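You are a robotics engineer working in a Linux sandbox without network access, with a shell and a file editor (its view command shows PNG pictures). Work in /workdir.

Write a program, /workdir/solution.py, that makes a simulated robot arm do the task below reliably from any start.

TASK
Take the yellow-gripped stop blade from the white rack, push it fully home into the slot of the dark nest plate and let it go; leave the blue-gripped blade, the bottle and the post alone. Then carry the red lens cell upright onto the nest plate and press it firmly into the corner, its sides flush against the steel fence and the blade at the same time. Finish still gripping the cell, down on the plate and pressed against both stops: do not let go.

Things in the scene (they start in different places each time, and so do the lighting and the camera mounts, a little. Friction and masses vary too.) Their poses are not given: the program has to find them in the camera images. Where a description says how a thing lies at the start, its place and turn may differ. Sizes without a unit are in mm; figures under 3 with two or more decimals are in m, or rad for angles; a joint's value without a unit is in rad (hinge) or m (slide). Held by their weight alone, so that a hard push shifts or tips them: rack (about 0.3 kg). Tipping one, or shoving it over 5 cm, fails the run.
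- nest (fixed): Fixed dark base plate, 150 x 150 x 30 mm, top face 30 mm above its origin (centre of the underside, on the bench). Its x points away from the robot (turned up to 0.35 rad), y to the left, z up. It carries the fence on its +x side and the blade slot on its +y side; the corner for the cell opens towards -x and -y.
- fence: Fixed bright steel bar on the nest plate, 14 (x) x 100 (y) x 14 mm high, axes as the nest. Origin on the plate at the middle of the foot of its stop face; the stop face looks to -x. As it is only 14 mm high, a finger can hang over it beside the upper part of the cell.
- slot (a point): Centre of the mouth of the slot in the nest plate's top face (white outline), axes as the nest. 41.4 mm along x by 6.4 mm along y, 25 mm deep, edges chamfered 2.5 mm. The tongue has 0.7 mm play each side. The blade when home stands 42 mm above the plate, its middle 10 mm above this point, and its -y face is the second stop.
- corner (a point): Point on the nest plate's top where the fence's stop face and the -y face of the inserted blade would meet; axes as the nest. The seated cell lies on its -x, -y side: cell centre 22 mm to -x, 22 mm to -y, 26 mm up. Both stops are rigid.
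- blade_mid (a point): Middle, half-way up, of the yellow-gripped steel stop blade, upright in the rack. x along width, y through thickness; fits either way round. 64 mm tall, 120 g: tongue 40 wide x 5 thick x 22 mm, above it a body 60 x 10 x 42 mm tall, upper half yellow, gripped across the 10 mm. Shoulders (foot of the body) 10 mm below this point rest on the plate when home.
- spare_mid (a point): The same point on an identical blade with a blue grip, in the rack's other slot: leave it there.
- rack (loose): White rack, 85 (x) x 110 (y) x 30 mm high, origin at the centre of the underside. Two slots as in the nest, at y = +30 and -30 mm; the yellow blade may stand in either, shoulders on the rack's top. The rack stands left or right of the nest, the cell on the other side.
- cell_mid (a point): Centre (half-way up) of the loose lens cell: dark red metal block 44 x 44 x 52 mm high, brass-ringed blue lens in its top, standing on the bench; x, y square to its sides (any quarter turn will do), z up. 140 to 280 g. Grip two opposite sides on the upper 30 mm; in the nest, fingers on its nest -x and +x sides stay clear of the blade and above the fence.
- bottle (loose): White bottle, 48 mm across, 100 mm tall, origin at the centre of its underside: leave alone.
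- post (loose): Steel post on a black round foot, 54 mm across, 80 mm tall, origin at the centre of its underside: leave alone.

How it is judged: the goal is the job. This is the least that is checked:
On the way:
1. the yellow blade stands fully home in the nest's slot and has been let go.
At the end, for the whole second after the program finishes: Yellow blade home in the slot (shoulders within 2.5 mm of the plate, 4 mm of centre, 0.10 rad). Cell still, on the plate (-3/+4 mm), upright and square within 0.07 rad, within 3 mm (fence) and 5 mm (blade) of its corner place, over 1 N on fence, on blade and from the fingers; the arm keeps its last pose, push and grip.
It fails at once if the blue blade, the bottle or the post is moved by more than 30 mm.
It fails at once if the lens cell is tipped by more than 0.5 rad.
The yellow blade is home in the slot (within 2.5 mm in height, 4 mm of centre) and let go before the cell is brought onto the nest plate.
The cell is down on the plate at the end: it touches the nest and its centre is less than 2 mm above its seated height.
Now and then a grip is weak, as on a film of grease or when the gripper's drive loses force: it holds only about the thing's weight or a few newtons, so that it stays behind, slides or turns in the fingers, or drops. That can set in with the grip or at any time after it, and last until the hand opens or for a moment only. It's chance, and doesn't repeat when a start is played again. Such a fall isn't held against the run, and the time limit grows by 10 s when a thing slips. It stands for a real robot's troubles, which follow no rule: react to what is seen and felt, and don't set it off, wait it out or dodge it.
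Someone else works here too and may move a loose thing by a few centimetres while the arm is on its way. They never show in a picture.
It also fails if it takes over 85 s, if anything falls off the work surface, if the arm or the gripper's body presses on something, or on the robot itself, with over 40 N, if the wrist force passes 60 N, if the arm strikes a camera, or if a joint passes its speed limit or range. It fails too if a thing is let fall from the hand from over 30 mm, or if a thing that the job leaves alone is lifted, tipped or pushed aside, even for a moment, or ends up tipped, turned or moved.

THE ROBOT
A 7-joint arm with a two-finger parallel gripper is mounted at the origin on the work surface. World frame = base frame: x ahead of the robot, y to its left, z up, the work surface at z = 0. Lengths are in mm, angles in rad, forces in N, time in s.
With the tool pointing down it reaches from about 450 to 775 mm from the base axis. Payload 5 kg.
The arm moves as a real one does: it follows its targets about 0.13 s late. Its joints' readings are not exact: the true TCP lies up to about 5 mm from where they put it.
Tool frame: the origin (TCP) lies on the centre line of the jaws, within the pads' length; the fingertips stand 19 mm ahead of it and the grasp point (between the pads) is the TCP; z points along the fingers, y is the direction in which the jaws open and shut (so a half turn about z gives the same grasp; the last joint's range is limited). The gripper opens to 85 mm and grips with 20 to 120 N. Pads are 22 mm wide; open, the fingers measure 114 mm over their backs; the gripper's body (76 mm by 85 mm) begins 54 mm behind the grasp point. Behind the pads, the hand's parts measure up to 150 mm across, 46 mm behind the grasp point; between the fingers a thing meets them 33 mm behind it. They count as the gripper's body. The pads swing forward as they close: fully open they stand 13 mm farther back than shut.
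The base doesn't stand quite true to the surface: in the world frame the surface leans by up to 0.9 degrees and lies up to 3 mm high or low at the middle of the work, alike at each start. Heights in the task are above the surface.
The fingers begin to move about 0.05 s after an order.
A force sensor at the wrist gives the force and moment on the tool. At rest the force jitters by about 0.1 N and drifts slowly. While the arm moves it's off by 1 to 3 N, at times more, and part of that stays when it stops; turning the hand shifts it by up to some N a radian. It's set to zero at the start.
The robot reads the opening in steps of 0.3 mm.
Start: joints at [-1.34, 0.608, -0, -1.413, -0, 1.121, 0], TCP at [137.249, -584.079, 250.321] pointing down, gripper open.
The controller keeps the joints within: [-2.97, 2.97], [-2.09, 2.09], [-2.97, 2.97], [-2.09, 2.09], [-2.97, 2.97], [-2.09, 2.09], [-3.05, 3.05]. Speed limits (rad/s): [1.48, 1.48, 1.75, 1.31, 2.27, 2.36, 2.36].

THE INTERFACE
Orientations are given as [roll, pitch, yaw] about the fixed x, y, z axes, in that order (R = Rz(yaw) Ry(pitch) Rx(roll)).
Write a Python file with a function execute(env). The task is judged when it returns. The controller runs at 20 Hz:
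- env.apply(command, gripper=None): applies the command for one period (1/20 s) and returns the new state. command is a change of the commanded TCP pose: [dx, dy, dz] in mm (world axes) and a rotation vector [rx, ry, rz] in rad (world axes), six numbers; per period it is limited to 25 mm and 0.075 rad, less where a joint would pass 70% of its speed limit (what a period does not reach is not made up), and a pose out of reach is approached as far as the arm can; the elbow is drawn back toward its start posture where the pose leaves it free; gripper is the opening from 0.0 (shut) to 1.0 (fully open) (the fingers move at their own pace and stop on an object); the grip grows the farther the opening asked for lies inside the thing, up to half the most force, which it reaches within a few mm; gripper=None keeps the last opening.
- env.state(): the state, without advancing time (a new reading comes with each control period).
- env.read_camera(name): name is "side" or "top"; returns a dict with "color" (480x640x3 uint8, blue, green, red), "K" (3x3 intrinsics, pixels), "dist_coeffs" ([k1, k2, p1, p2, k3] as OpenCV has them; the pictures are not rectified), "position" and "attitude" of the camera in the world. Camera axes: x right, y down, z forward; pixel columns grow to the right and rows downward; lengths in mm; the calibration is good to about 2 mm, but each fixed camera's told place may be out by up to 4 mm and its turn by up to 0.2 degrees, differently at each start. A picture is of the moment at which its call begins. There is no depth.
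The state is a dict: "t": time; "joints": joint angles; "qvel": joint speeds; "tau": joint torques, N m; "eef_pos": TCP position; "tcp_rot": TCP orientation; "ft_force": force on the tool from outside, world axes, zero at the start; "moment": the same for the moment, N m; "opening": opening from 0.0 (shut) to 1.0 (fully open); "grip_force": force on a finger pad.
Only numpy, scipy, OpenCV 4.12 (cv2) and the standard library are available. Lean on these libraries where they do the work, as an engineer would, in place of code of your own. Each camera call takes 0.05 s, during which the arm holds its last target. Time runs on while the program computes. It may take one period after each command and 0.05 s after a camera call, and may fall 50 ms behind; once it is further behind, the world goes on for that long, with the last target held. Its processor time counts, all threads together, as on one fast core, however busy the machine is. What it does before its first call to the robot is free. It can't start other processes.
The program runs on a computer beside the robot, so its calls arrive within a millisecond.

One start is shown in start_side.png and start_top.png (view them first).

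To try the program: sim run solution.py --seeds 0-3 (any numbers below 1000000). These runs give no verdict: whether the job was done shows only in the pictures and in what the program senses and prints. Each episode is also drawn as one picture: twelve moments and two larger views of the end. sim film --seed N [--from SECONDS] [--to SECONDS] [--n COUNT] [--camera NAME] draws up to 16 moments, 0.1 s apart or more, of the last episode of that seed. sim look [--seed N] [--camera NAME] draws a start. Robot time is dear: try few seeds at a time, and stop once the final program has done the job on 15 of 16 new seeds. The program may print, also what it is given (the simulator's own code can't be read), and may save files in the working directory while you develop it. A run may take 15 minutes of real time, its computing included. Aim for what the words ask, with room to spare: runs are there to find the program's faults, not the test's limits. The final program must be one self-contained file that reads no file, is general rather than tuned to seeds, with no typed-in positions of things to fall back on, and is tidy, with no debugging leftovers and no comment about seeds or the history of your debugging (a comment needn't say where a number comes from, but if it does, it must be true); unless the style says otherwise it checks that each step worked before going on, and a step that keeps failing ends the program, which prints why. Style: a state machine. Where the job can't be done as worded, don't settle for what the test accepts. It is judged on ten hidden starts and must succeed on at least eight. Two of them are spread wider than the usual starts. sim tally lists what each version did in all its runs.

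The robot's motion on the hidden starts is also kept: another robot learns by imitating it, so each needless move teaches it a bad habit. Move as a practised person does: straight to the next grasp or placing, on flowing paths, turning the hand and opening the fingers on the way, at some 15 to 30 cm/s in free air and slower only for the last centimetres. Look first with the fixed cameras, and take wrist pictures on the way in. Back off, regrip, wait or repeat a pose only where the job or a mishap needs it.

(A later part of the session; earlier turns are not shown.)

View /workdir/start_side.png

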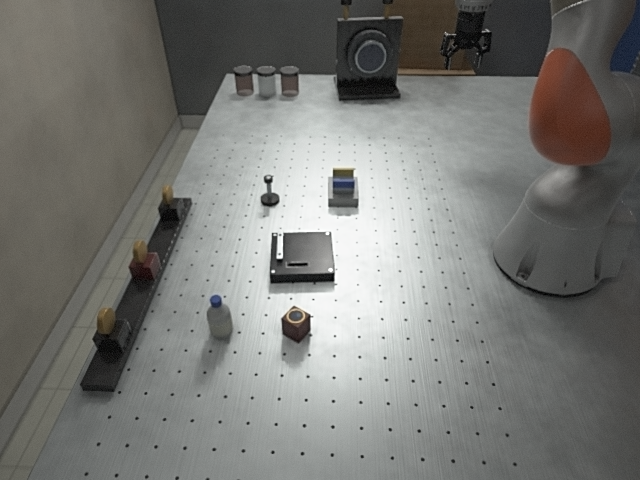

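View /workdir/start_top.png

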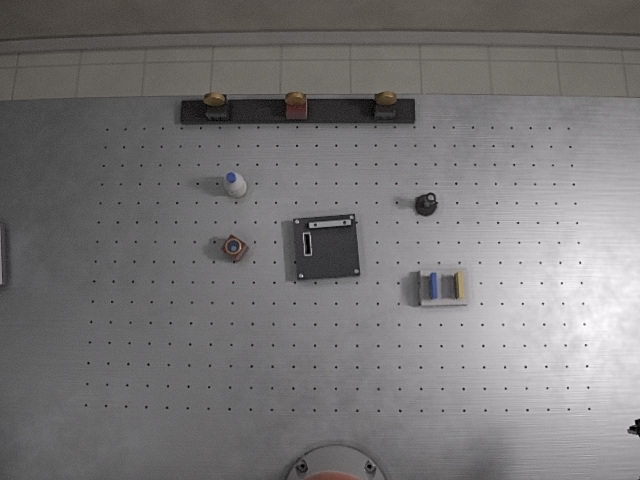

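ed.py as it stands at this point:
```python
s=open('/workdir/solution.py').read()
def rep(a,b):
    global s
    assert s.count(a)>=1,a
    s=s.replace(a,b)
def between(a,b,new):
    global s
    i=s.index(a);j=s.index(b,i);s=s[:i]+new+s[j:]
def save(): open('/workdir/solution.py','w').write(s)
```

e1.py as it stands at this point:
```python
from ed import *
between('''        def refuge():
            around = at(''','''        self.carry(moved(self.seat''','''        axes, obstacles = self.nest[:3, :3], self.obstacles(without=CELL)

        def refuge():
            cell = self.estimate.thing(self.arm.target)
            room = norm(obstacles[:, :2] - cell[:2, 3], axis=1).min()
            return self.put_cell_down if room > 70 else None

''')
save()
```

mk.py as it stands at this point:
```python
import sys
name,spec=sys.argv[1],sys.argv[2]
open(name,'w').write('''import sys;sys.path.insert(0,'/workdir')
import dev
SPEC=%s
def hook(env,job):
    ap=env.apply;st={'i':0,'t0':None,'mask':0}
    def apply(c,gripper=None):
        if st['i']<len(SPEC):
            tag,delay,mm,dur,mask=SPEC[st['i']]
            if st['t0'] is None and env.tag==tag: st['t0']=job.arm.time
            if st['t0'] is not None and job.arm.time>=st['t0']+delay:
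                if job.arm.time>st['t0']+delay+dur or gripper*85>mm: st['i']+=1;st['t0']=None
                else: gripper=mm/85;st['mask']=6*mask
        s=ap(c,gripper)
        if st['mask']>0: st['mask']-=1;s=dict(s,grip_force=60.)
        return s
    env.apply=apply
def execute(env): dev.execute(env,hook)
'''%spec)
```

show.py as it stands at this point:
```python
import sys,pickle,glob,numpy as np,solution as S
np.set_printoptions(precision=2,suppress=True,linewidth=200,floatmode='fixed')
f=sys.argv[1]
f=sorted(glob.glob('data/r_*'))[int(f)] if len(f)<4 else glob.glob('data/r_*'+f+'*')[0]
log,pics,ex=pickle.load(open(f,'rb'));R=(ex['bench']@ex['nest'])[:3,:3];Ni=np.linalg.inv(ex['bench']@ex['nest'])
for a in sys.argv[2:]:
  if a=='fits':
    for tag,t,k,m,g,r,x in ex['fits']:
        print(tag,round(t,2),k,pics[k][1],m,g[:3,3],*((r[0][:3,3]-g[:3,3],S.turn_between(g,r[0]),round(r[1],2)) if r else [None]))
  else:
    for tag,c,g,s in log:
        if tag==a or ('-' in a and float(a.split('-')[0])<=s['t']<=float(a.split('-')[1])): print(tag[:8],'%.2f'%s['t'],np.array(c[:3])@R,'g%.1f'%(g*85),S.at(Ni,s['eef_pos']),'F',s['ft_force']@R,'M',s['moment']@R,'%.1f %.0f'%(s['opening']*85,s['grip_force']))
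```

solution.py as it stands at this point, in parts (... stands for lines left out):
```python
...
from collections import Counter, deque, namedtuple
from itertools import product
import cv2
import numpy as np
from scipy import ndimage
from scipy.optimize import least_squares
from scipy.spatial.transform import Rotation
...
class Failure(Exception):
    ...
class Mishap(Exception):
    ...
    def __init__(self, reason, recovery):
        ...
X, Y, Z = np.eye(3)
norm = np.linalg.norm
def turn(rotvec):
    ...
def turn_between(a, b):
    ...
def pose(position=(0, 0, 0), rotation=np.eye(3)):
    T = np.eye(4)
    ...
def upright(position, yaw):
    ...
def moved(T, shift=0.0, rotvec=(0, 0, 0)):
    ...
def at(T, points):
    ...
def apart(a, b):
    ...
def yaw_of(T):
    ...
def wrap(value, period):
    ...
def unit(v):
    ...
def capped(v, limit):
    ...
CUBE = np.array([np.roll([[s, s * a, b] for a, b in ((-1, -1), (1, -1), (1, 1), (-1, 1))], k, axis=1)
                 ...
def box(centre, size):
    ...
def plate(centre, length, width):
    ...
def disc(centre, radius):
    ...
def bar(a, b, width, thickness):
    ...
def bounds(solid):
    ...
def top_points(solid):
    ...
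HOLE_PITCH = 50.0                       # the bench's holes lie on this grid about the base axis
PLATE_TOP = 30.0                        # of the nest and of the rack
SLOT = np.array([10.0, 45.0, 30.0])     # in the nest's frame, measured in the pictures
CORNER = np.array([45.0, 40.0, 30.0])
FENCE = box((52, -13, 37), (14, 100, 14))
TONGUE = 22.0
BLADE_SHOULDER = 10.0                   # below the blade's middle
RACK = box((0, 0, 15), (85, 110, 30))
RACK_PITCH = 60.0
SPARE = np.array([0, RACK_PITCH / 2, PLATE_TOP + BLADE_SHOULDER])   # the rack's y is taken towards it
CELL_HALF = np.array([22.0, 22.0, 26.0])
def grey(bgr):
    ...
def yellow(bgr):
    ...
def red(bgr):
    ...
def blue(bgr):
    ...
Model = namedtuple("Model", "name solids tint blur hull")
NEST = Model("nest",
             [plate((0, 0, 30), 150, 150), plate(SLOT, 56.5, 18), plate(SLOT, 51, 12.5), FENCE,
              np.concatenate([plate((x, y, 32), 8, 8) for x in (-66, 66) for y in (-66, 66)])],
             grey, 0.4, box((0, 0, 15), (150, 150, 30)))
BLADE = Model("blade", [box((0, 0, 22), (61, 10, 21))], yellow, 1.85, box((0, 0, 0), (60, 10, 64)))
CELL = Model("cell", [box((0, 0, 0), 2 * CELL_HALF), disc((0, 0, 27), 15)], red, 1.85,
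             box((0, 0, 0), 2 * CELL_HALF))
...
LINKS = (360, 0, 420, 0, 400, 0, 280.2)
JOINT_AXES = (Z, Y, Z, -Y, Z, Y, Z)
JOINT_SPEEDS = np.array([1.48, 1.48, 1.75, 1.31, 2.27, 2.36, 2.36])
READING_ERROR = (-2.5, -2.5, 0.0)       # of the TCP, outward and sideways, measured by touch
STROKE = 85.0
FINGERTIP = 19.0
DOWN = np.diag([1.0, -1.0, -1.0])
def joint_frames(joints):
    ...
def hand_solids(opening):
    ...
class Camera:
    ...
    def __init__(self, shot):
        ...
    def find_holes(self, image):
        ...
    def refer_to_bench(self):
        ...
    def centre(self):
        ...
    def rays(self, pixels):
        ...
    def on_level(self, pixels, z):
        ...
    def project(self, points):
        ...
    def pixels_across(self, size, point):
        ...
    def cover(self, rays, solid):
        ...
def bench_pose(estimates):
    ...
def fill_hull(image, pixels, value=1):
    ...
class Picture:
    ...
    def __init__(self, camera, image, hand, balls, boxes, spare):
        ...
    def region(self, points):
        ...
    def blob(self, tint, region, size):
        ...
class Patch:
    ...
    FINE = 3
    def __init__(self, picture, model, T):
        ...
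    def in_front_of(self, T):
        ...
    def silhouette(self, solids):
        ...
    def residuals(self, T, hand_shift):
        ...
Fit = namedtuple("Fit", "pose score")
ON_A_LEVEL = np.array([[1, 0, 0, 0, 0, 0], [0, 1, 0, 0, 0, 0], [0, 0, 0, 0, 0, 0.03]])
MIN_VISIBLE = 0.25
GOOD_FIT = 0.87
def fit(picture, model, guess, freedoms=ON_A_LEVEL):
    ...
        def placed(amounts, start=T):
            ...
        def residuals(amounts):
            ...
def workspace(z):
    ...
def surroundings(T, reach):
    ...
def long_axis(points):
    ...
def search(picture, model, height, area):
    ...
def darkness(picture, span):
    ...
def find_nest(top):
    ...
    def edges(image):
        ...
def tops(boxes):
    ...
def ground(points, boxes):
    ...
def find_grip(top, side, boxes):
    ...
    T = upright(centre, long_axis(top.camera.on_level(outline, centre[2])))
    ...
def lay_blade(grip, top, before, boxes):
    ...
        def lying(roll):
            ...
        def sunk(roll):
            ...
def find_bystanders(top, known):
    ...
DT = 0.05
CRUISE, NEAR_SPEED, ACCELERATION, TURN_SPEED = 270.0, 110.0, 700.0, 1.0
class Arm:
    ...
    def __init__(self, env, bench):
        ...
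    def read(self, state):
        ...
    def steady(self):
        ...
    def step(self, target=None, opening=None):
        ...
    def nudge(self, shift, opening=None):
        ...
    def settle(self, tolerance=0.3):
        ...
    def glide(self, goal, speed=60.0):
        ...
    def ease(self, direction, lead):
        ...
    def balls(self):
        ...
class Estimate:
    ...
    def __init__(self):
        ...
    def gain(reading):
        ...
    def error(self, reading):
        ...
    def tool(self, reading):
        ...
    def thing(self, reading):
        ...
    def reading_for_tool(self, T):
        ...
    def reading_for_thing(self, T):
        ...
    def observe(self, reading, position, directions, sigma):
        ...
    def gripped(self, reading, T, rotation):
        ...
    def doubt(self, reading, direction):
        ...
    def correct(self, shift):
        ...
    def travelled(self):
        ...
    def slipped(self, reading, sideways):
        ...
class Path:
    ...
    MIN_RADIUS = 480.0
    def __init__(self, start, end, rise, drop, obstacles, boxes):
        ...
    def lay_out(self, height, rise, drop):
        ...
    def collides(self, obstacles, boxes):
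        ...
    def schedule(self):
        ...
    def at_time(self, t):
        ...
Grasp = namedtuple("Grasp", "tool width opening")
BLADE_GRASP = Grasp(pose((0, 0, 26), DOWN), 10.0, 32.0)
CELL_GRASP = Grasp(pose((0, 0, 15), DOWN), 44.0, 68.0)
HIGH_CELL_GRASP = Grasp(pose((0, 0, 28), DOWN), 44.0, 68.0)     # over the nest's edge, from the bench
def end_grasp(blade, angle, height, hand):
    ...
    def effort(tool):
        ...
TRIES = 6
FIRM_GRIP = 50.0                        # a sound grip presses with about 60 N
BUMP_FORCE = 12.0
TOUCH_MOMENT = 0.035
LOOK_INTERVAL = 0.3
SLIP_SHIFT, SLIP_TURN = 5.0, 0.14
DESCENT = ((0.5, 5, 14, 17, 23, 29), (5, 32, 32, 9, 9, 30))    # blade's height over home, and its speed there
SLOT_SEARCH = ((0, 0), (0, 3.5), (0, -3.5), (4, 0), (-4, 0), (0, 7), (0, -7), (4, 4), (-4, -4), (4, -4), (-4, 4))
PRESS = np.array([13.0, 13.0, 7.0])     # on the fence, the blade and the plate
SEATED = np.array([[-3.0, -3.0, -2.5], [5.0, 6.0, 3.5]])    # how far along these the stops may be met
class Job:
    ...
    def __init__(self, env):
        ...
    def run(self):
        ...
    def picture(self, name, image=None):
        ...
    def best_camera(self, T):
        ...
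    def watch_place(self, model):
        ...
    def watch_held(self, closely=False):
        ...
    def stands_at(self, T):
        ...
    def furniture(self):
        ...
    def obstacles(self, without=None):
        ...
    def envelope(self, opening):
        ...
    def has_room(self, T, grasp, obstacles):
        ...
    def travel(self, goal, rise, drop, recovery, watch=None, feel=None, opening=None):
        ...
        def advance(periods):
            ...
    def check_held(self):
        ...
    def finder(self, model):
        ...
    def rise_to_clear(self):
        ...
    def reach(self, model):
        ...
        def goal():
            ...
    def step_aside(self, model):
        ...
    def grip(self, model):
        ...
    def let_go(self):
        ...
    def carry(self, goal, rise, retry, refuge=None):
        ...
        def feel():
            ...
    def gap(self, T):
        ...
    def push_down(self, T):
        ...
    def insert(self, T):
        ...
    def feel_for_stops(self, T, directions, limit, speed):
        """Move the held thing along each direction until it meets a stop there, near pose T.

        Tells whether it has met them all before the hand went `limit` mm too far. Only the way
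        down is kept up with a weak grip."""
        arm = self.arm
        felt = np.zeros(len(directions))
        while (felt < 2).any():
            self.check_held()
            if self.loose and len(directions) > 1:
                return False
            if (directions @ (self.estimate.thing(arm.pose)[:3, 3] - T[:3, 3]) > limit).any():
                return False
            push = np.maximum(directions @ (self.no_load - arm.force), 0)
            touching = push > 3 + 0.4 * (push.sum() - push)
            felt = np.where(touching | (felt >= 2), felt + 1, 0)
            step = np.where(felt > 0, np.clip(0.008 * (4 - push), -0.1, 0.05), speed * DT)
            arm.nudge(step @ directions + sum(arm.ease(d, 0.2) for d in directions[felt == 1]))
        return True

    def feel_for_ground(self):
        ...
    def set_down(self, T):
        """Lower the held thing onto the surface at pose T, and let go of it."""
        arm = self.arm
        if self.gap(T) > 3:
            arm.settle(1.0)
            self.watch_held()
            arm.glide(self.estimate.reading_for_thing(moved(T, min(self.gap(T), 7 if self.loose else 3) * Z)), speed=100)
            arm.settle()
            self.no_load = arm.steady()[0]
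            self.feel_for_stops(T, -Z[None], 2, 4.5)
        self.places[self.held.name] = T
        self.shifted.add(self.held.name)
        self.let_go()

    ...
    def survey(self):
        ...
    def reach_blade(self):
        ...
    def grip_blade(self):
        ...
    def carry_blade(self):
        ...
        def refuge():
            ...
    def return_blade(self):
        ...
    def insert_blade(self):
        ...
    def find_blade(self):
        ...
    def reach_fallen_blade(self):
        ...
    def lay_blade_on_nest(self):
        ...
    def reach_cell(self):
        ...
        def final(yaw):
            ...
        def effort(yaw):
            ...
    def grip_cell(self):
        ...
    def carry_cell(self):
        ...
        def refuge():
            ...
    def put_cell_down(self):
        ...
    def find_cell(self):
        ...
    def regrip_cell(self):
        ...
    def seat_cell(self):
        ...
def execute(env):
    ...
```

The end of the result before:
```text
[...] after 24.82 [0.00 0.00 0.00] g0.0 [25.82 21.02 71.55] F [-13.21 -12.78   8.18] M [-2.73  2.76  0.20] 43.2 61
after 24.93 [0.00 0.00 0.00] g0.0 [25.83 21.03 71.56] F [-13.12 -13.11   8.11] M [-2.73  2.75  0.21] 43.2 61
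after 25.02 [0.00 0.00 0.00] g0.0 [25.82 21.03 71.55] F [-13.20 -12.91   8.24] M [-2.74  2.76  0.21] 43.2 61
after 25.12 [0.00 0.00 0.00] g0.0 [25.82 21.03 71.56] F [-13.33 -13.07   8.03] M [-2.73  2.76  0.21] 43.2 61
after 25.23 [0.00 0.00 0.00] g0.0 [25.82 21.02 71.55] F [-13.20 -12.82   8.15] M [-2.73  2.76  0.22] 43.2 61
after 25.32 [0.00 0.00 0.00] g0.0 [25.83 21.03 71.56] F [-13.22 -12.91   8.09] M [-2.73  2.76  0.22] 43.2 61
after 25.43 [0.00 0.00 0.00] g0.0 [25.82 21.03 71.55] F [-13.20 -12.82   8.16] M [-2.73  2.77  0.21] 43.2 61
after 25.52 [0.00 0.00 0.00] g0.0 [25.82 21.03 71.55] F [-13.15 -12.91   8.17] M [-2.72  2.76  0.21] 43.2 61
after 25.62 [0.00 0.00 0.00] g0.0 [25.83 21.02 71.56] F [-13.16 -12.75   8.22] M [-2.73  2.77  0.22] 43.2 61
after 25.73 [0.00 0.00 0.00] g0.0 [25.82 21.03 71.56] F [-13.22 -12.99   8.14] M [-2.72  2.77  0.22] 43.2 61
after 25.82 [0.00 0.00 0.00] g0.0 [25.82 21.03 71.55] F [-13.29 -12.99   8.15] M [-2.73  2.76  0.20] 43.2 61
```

```bash
cd /workdir && cat > e1.py <<'E'
from ed import *
rep('''touching = push > 3 + 0.4 * (push.sum() - push)''','''touching = push > 3 + np.minimum(0.4 * (push.sum() - push), 4)     # more than friction would give''')
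rep('''            arm.glide(self.estimate.reading_for_thing(moved(T, min(self.gap(T), 7 if self.loose else 3) * Z)), speed=100)
''','''            over = moved(T, min(self.gap(T), 5 if self.loose else 3) * Z)
            arm.glide(self.estimate.reading_for_thing(over), speed=170)
''')
rep('''self.feel_for_stops(T, -Z[None], 2, 4.5)''','''self.feel_for_stops(T, -Z[None], 2, 6.0)''')
save()
E
python3 e1.py
python3 mk.py inj5.py "[('carry_blade',0.9,10.6,0.06,1),('carry_cell',0.9,44.6,0.06,1)]"
python3 mk.py inj6.py "[('carry_blade',0.9,9.85,9,1)]"
sim run inj5.py --seeds 4; sim run inj6.py --seeds 10
```

```text
seed 4: stopped at 7.71 s: the force at the wrist passed 60 N (7.71 s, 0.12 s of it while the program computed)
  peaks (forces smoothed over 0.04 s; joint_speed as a share of its limit): {'wrist_N': 62.03, 'joint_speed': 0.36}
  printed:
    HIGH 7.6667 survey@0.0 reach_blade@0.1 grip_blade@3.1 carry_blade@4.0 insert_blade@5.8
    REC /workdir/data/r_1799223496743838002.pkl
    survey@0.0 reach_blade@0.1 grip_blade@3.1 carry_blade@4.0 insert_blade@5.8
    REC /workdir/data/r_1799223496794059479.pkl
seed 4 drawn, picture: /workdir/pics/film_45_4.png
1 run
seed 10: ran (20.59 s, 0.14 s of it while the program computed)
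  peaks (forces smoothed over 0.04 s; joint_speed as a share of its limit): {'wrist_N': 19.46, 'joint_speed': 0.49}
  printed:
    4.2 s, carry_blade: the grip on the blade is weak
    survey@0.0 reach_blade@0.1 grip_blade@3.0 carry_blade@3.9 return_blade@4.2 reach_blade@4.6 grip_blade@5.4 carry_blade@6.1 insert_blade@7.9 reach_cell@10.2 grip_cell@12.7 carry_cell@13.4 seat_cell@16.3
    est [-0.29 -0.28  0.11 -3.11 -2.83 -0.11 -0.16 -0.   15.15]
    after [12.62 12.9   7.94] [12.29 12.75  7.22] [12.26 12.8   7.1 ] [12.5  12.75  7.08] grip 62 cell-seat [-0.55  2.03 -1.59]
    REC /workdir/data/r_1799223532281676343.pkl
seed 10 drawn, picture: /workdir/pics/film_46_10.png
1 run
```

```bash
cd /workdir && python3 show.py 3496794 4.7-7.8 | cut -c1-150; python3 show.py 3496794 fits | tail -8; python3 show.py 3532281 3.6-4.7 | cut -c1-150;  python3 show.py 3532281 fits | grep blade
```

```text
carry_bl 4.72 [-1.85 13.37  0.03] g0.0 [  44.88 -189.00  120.12] F [ 1.70 -2.34 -1.35] M [-0.15 -0.05  0.01] 9.2 59
carry_bl 4.77 [-1.85 13.37 -0.00] g0.0 [  43.09 -175.85  121.14] F [ 1.94 -1.05 -0.23] M [-0.01 -0.04  0.01] 9.2 59
carry_bl 4.82 [-1.85 13.37  0.00] g0.0 [  41.23 -162.25  121.65] F [1.46 0.15 0.41] M [ 0.02 -0.03 -0.01] 9.2 59
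carry_bl 4.87 [-2.77 20.06 -0.00] g0.0 [  39.36 -148.61  121.90] F [1.59 0.14 0.27] M [-0.09 -0.05 -0.00] 9.2 59
carry_bl 4.97 [-2.77 20.06 -0.00] g10.6 [  35.56 -121.18  122.06] F [-0.05  0.77 -1.50] M [ 0.05 -0.02  0.00] 9.2 59
carry_bl 5.02 [-1.85 13.37 -0.00] g0.0 [  33.91 -109.55  122.09] F [ 1.30 -1.49 -0.33] M [-0.09 -0.04  0.01] 10.6 0
carry_bl 5.07 [-1.85 13.37  0.00] g0.0 [ 32.03 -95.99 122.07] F [ 0.26  1.24 -2.08] M [-0.00 -0.02  0.00] 8.6 60
carry_bl 5.12 [-1.85 13.37  0.00] g0.0 [ 30.14 -82.20 122.08] F [ 1.16  0.02 -1.98] M [ 0.01 -0.03  0.01] 8.6 60
carry_bl 5.17 [-1.85 13.37 -0.00] g0.0 [ 28.31 -68.62 122.11] F [ 1.41  0.98 -1.69] M [ 0.02 -0.04  0.00] 8.6 60
carry_bl 5.22 [-2.77 20.06 -0.03] g0.0 [ 26.42 -55.04 122.10] F [ 1.90 -1.46 -1.83] M [-0.09 -0.03  0.01] 8.6 60
carry_bl 5.32 [-2.76 20.04  0.62] g0.0 [ 22.57 -27.64 122.09] F [ 0.86  0.53 -1.09] M [ 0.03 -0.01  0.01] 8.6 60
carry_bl 5.37 [-1.76 12.79  0.45] g0.0 [ 20.95 -16.03 122.25] F [-0.22 -1.42 -1.23] M [-0.10 -0.04  0.00] 8.6 60
carry_bl 5.42 [-1.52 10.99 -0.45] g0.0 [ 19.14  -2.66 122.58] F [ 0.20  0.86 -1.51] M [ 0.06 -0.03  0.00] 8.6 60
carry_bl 5.47 [-1.24  9.01 -1.66] g0.0 [ 17.37  10.25 122.71] F [ 0.22  1.16 -1.08] M [ 0.11 -0.02  0.00] 8.6 60
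carry_bl 5.52 [-0.93  6.73 -3.00] g0.0 [ 15.78  21.65 122.21] F [ 0.84  2.46 -1.21] M [ 0.12 -0.01 -0.01] 8.6 60
carry_bl 5.57 [-0.67  4.84 -6.69] g0.0 [ 14.46  31.20 120.69] F [0.87 2.67 0.83] M [ 0.13 -0.00 -0.01] 8.6 60
carry_bl 5.67 [-0.04  0.28 -6.71] g0.0 [ 12.51  43.53 114.35] F [ 0.68  2.10 -0.29] M [0.15 0.00 0.01] 8.6 60
carry_bl 5.72 [ 0.00 -0.00 -2.06] g0.0 [ 12.20  46.01 110.82] F [ 1.07  1.16 -0.23] M [ 0.08 -0.02  0.02] 8.6 60
carry_bl 5.77 [ 0.00 -0.00 -1.22] g0.0 [ 11.96  47.13 107.16] F [ 0.75  0.56 -2.07] M [ 0.06 -0.01  0.00] 8.6 60
carry_bl 5.82 [-0.00  0.00 -0.11] g0.0 [ 11.80  47.61 104.40] F [ 0.74 -0.09 -1.65] M [ 0.02 -0.01  0.01] 8.6 60
insert_b 5.87 [0.00 0.00 0.00] g0.0 [ 11.73  47.82 102.73] F [ 1.26  0.08 -1.95] M [ 0.02 -0.03  0.01] 8.6 60
insert_b 5.92 [0.00 0.00 0.00] g0.0 [ 11.74  47.93 101.90] F [ 0.68  0.06 -1.51] M [ 0.02 -0.02  0.01] 8.6 60
insert_b 5.97 [0.00 0.00 0.00] g0.0 [ 11.77  47.98 101.52] F [ 0.85  0.01 -1.36] M [ 0.00 -0.02  0.01] 8.6 60
insert_b 6.07 [-0.01 -0.02 -0.84] g0.0 [ 11.81  48.02 101.26] F [ 0.84  0.23 -1.08] M [ 0.02 -0.02  0.01] 8.6 60
insert_b 6.12 [-0.02 -0.04 -1.56] g0.0 [ 11.83  48.03 100.97] F [ 0.74  0.19 -0.95] M [ 0.02 -0.03  0.00] 8.6 60
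insert_b 6.17 [-0.01 -0.02 -0.84] g0.0 [ 11.85  48.02 100.25] F [ 0.92  0.26 -1.37] M [ 0.02 -0.03  0.01] 8.6 60
insert_b 6.22 [0.00 0.00 0.00] g0.0 [11.81 48.00 99.31] F [ 1.25  0.42 -1.09] M [ 0.02 -0.03  0.00] 9.5 25
insert_b 6.27 [0.00 0.00 0.00] g0.0 [11.75 47.96 98.61] F [ 1.01  0.12 -1.03] M [ 0.01 -0.02  0.01] 9.8 12
insert_b 6.32 [0.00 0.00 0.00] g0.0 [11.75 47.95 98.26] F [ 0.87 -0.17 -0.51] M [ 0.00 -0.03  0.01] 9.8 10
insert_b 6.37 [ 0.00 -0.00 -0.71] g0.0 [11.75 47.96 98.08] F [ 0.54  0.56 -0.33] M [ 0.19 -0.01  0.03] 8.3 65
insert_b 6.42 [-0.00 -0.00 -0.59] g0.0 [11.77 48.01 97.81] F [ 1.16  0.15 -0.44] M [ 0.13 -0.02  0.02] 8.3 65
insert_b 6.47 [-0.00 -0.00 -0.48] g0.0 [11.79 48.01 97.38] F [ 0.77  0.48 -0.93] M [ 0.17 -0.02  0.03] 8.3 65
insert_b 6.52 [ 0.00 -0.00 -0.45] g0.0 [11.78 48.01 96.89] F [ 0.87  0.84 -0.71] M [ 0.17 -0.02  0.01] 8.3 65
insert_b 6.57 [ 0.00 -0.00 -0.45] g0.0 [11.78 48.01 96.40] F [ 0.75  1.05 -0.55] M [ 0.19 -0.02  0.01] 8.3 65
insert_b 6.62 [-0.00  0.01 -0.45] g0.0 [11.78 48.02 95.93] F [ 0.83  0.82 -0.59] M [ 0.20 -0.02  0.02] 8.3 65
insert_b 6.67 [ 0.00 -0.00 -0.45] g0.0 [11.78 48.02 95.47] F [ 1.12  0.66 -0.75] M [ 0.20 -0.03  0.03] 8.3 65
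insert_b 6.72 [ 0.00 -0.00 -0.45] g0.0 [11.78 48.02 95.02] F [ 1.16  0.69 -1.12] M [ 0.19 -0.03  0.02] 8.3 65
insert_b 6.77 [ 0.00 -0.00 -0.45] g0.0 [11.77 48.03 94.56] F [ 1.28  0.88 -0.89] M [ 0.21 -0.04  0.03] 8.3 65
insert_b 6.82 [ 0.00 -0.00 -0.45] g0.0 [11.77 48.03 94.11] F [ 1.18  1.15 -1.15] M [ 0.21 -0.03  0.02] 8.3 65
insert_b 6.87 [ 0.00  0.01 -0.45] g0.0 [11.77 48.03 93.67] F [ 1.28  0.86 -0.93] M [ 0.21 -0.04  0.01] 8.3 65
insert_b 6.92 [ 0.00 -0.00 -0.45] g0.0 [11.78 48.03 93.22] F [ 1.26  0.91 -0.76] M [ 0.20 -0.04  0.02] 8.3 65
insert_b 6.97 [ 0.00  0.00 -0.45] g0.0 [11.77 48.03 92.76] F [ 1.39  0.75 -1.04] M [ 0.19 -0.04  0.02] 8.3 65
insert_b 7.02 [ 0.00 -0.00 -0.45] g0.0 [11.77 48.04 92.31] F [ 1.15  0.86 -0.77] M [ 0.20 -0.03  0.03] 8.3 65
insert_b 7.07 [ 0.00 -0.00 -0.45] g0.0 [11.78 48.04 91.87] F [ 0.88  0.65 -0.70] M [ 0.20 -0.03  0.01] 8.3 65
insert_b 7.12 [ 0.00 -0.00 -0.45] g0.0 [11.77 48.04 91.41] F [ 1.10  0.78 -1.00] M [ 0.20 -0.03  0.03] 8.3 65
insert_b 7.17 [-0.00 -0.00 -0.50] g0.0 [11.78 48.04 90.97] F [ 1.14  0.88 -0.97] M [ 0.20 -0.03  0.01] 8.3 65
insert_b 7.22 [ 0.00 -0.00 -0.69] g0.0 [11.78 48.04 90.50] F [ 1.25  0.83 -0.84] M [ 0.22 -0.03  0.02] 8.3 65
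insert_b 7.27 [-0.00 -0.00 -0.96] g0.0 [11.79 48.06 89.96] F [ 1.10  1.11 -0.50] M [ 0.21 -0.03  0.02] 8.3 65
insert_b 7.32 [ 0.00  0.01 -1.33] g0.0 [11.80 48.04 89.27] F [ 1.36  1.05 -0.27] M [ 0.21 -0.04  0.02] 8.3 65
insert_b 7.37 [ 0.00  0.01 -1.60] g0.0 [11.80 48.06 88.33] F [ 1.30  1.27 -0.69] M [ 0.21 -0.04  0.02] 8.3 65
insert_b 7.42 [ 0.00  0.02 -1.60] g0.0 [11.81 48.05 87.13] F [ 0.78  1.11 -0.95] M [ 0.20 -0.03  0.01] 8.3 65
insert_b 7.47 [-0.00  0.01 -1.60] g0.0 [11.82 48.06 85.72] F [ 1.02  1.03 -1.19] M [ 0.18 -0.03  0.02] 8.3 65
insert_b 7.52 [-0.00  0.01 -1.60] g0.0 [11.80 48.07 84.20] F [ 0.22  0.57 -1.15] M [ 0.18 -0.02  0.00] 8.3 65
insert_b 7.57 [-0.01  0.00 -1.60] g0.0 [11.79 48.07 82.64] F [ 0.80  0.75 -0.74] M [ 0.16 -0.02  0.02] 8.3 65
insert_b 7.62 [ 0.00 -0.00 -1.60] g0.0 [11.79 48.08 81.06] F [ 0.88  0.81 -0.94] M [ 0.18 -0.03  0.02] 8.3 65
insert_b 7.67 [-0.00 -0.00 -1.23] g0.0 [11.94 48.16 80.01] F [-12.12  -1.45  60.63] M [-0.45  2.65 -0.01] 8.3 74
reach_blade 2.22 5 side blade [ 572.12 -296.27   40.00] [ 0.24 -1.74  0.00] [0.00 0.00 0.01] 0.99
reach_blade 2.52 6 side blade [ 572.12 -296.27   40.00] [ 0.31 -1.46  0.00] [ 0.00  0.00 -0.00] 0.99
carry_blade 4.22 7 side blade [ 571.85 -296.17   47.29] [ 0.24 -1.12  1.68] [0.00 0.00 0.00] 0.97
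carry_blade 4.57 8 side blade [ 574.54 -281.30   85.18] [-0.64 -0.57  0.84] [0.00 0.00 0.00] 0.94
carry_blade 4.87 9 side blade [ 586.46 -209.76   95.78] [-0.42 -0.23  0.31] [0.00 0.00 0.00] 0.95
carry_blade 5.22 10 side blade [ 601.60 -116.94   95.98] [-0.52  3.44 -4.70] [0.00 0.00 0.00] 0.97
carry_blade 5.57 11 side blade [615.59 -31.29  87.43] [ 0.35  0.37 -0.41] [0.00 0.00 0.00] 0.98
insert_blade 5.97 12 side blade [617.95 -14.54  68.26] [ 0.49  0.28 -0.27] [-0.00 -0.01  0.00] 0.98
grip_bla 3.64 [0.00 0.00 0.00] g13.1 [ -27.76 -207.04   66.00] F [ 0.13 -0.23  0.29] M [-0.01  0.01  0.01] 14.5 0
grip_bla 3.69 [0.00 0.00 0.00] g11.9 [ -27.77 -207.04   66.00] F [ 0.37 -0.21  0.30] M [-0.01  0.01  0.01] 13.0 0
grip_bla 3.74 [0.00 0.00 0.00] g10.7 [ -27.77 -207.03   65.99] F [ 0.24 -0.42  0.39] M [-0.00  0.01  0.00] 11.8 0
grip_bla 3.79 [0.00 0.00 0.00] g9.5 [ -27.77 -207.03   66.00] F [ 0.12 -0.07  0.43] M [0.01 0.02 0.01] 10.6 0
grip_bla 3.84 [0.00 0.00 0.00] g0.0 [ -27.77 -207.03   66.01] F [-0.28 -0.26  1.25] M [0.03 0.06 0.01] 9.8 12
grip_bla 3.89 [0.00 0.00 0.00] g0.0 [ -27.73 -207.05   66.09] F [-0.40  0.17  3.93] M [0.06 0.17 0.00] 9.2 59
carry_bl 3.94 [ 0.00 -0.00  1.31] g0.0 [ -27.72 -207.04   66.12] F [0.03 0.06 1.77] M [0.02 0.07 0.01] 9.2 59
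carry_bl 3.99 [-0.00  0.00  2.24] g0.0 [ -27.82 -207.03   66.44] F [ 0.10 -0.06 -1.69] M [-0.00  0.00  0.01] 9.2 59
carry_bl 4.04 [-0.00 -0.00  4.33] g0.0 [ -27.86 -207.01   67.54] F [ 0.33 -0.09 -2.65] M [0.01 0.00 0.01] 9.2 59
carry_bl 4.09 [0.00 0.00 5.45] g0.0 [ -27.92 -207.00   69.81] F [ 0.43 -0.03 -2.75] M [0.02 0.00 0.02] 9.5 27
carry_bl 4.14 [ 0.00 -0.00  3.30] g0.0 [ -27.91 -207.00   73.35] F [ 0.17  0.35 -1.93] M [ 0.01 -0.00  0.01] 9.8 15
carry_bl 4.19 [-0.00  0.00  1.92] g0.0 [ -27.82 -207.04   77.26] F [ 0.42 -0.24 -0.53] M [0.03 0.00 0.01] 9.8 13
carry_bl 4.24 [-0.00  0.00  0.83] g0.0 [ -27.74 -207.08   80.54] F [-0.01  0.24  0.14] M [-0.01 -0.00  0.02] 9.8 13
return_b 4.29 [0.00 0.00 0.00] g0.0 [ -27.70 -207.08   82.84] F [-0.08 -0.02 -0.06] M [0.01 0.01 0.01] 9.8 12
return_b 4.34 [0.00 0.00 0.00] g0.0 [ -27.69 -207.08   84.17] F [ 0.12 -0.44 -0.23] M [-0.00  0.00  0.02] 9.8 10
return_b 4.39 [0.00 0.00 0.00] g0.0 [ -27.71 -207.06   84.82] F [ 0.57 -0.72 -0.30] M [-0.01 -0.02  0.01] 9.8 7
return_b 4.44 [0.00 0.00 0.00] g0.0 [ -27.74 -207.07   85.12] F [ 0.39 -0.87 -0.87] M [ 0.01 -0.01  0.02] 9.8 8
return_b 4.54 [0.00 0.00 0.00] g24.0 [ -27.77 -207.03   85.30] F [ 0.40 -0.81 -1.27] M [ 0.01 -0.01  0.03] 9.5 13
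return_b 4.59 [0.00 0.00 0.00] g24.0 [ -27.76 -207.04   85.34] F [ 0.33 -0.99 -0.27] M [0.02 0.00 0.02] 15.4 0
return_b 4.64 [0.00 0.00 0.00] g24.0 [ -27.75 -207.05   85.36] F [ 0.09 -0.65 -0.07] M [ 0.01 -0.00  0.02] 22.8 0
survey 0.1 1 side blade [ 438.47 -300.83   40.00] [ 0.64 -1.23  0.00] [0.00 0.00 0.00] 1.0
reach_blade 1.14 2 top blade [ 439.12 -302.06   40.00] [0.16 0.00 0.00] [0.00 0.00 0.00] 1.0
reach_blade 1.44 3 top blade [ 439.12 -302.06   40.00] [0.02 0.07 0.00] [0.00 0.00 0.00] 1.0
reach_blade 1.74 4 top blade [ 439.12 -302.06   40.00] [-0.01  0.05  0.00] [0.00 0.00 0.00] 1.0
reach_blade 2.09 5 top blade [ 439.12 -302.06   40.00] [-0.00  0.09  0.00] [ 0.00  0.00 -0.00] 1.0
reach_blade 2.39 6 side blade [ 439.12 -302.06   40.00] [-0.66  0.12  0.00] [ 0.00  0.00 -0.02] 1.0
return_blade 4.44 7 side blade [ 439.11 -302.08   59.03] [ -0.03   8.32 -12.85] [-0.00  0.02 -0.00] 0.99
return_blade 4.64 8 side blade [ 439.12 -302.06   40.00] [-0.54 -0.11  0.21] [0.00 0.00 0.00] 0.98
reach_blade 4.64 9 side blade [ 439.12 -302.06   40.00] [-1.29  0.04  0.00] [0.00 0.00 0.04] 0.98
carry_blade 6.34 10 side blade [ 438.94 -301.97   47.38] [-2.14  0.16  0.00] [0.00 0.00 0.00] 0.98
carry_blade 6.64 11 side blade [ 442.93 -293.13   77.03] [-1.34  0.21 -0.17] [0.00 0.00 0.00] 0.98
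carry_blade 6.94 12 side blade [ 469.85 -231.40   87.69] [-0.96  0.01  0.06] [0.00 0.00 0.00] 0.97
carry_blade 7.29 13 side blade [ 505.32 -148.78   87.95] [-1.57 -0.15  0.25] [0.00 0.00 0.00] 0.96
carry_blade 7.59 14 side blade [533.55 -82.88  84.31] [-0.86 -0.41  0.53] [0.00 0.00 0.00] 0.98
insert_blade 7.89 15 side blade [540.28 -66.32  69.43] [ 0.75 -1.27  1.60] [-0.02 -0.07  0.00] 0.98
insert_blade 10.24 16 side blade [540.51 -66.12  40.00] [-1.05  0.26 -0.59] [0.00 0.00 0.00] 0.97
```

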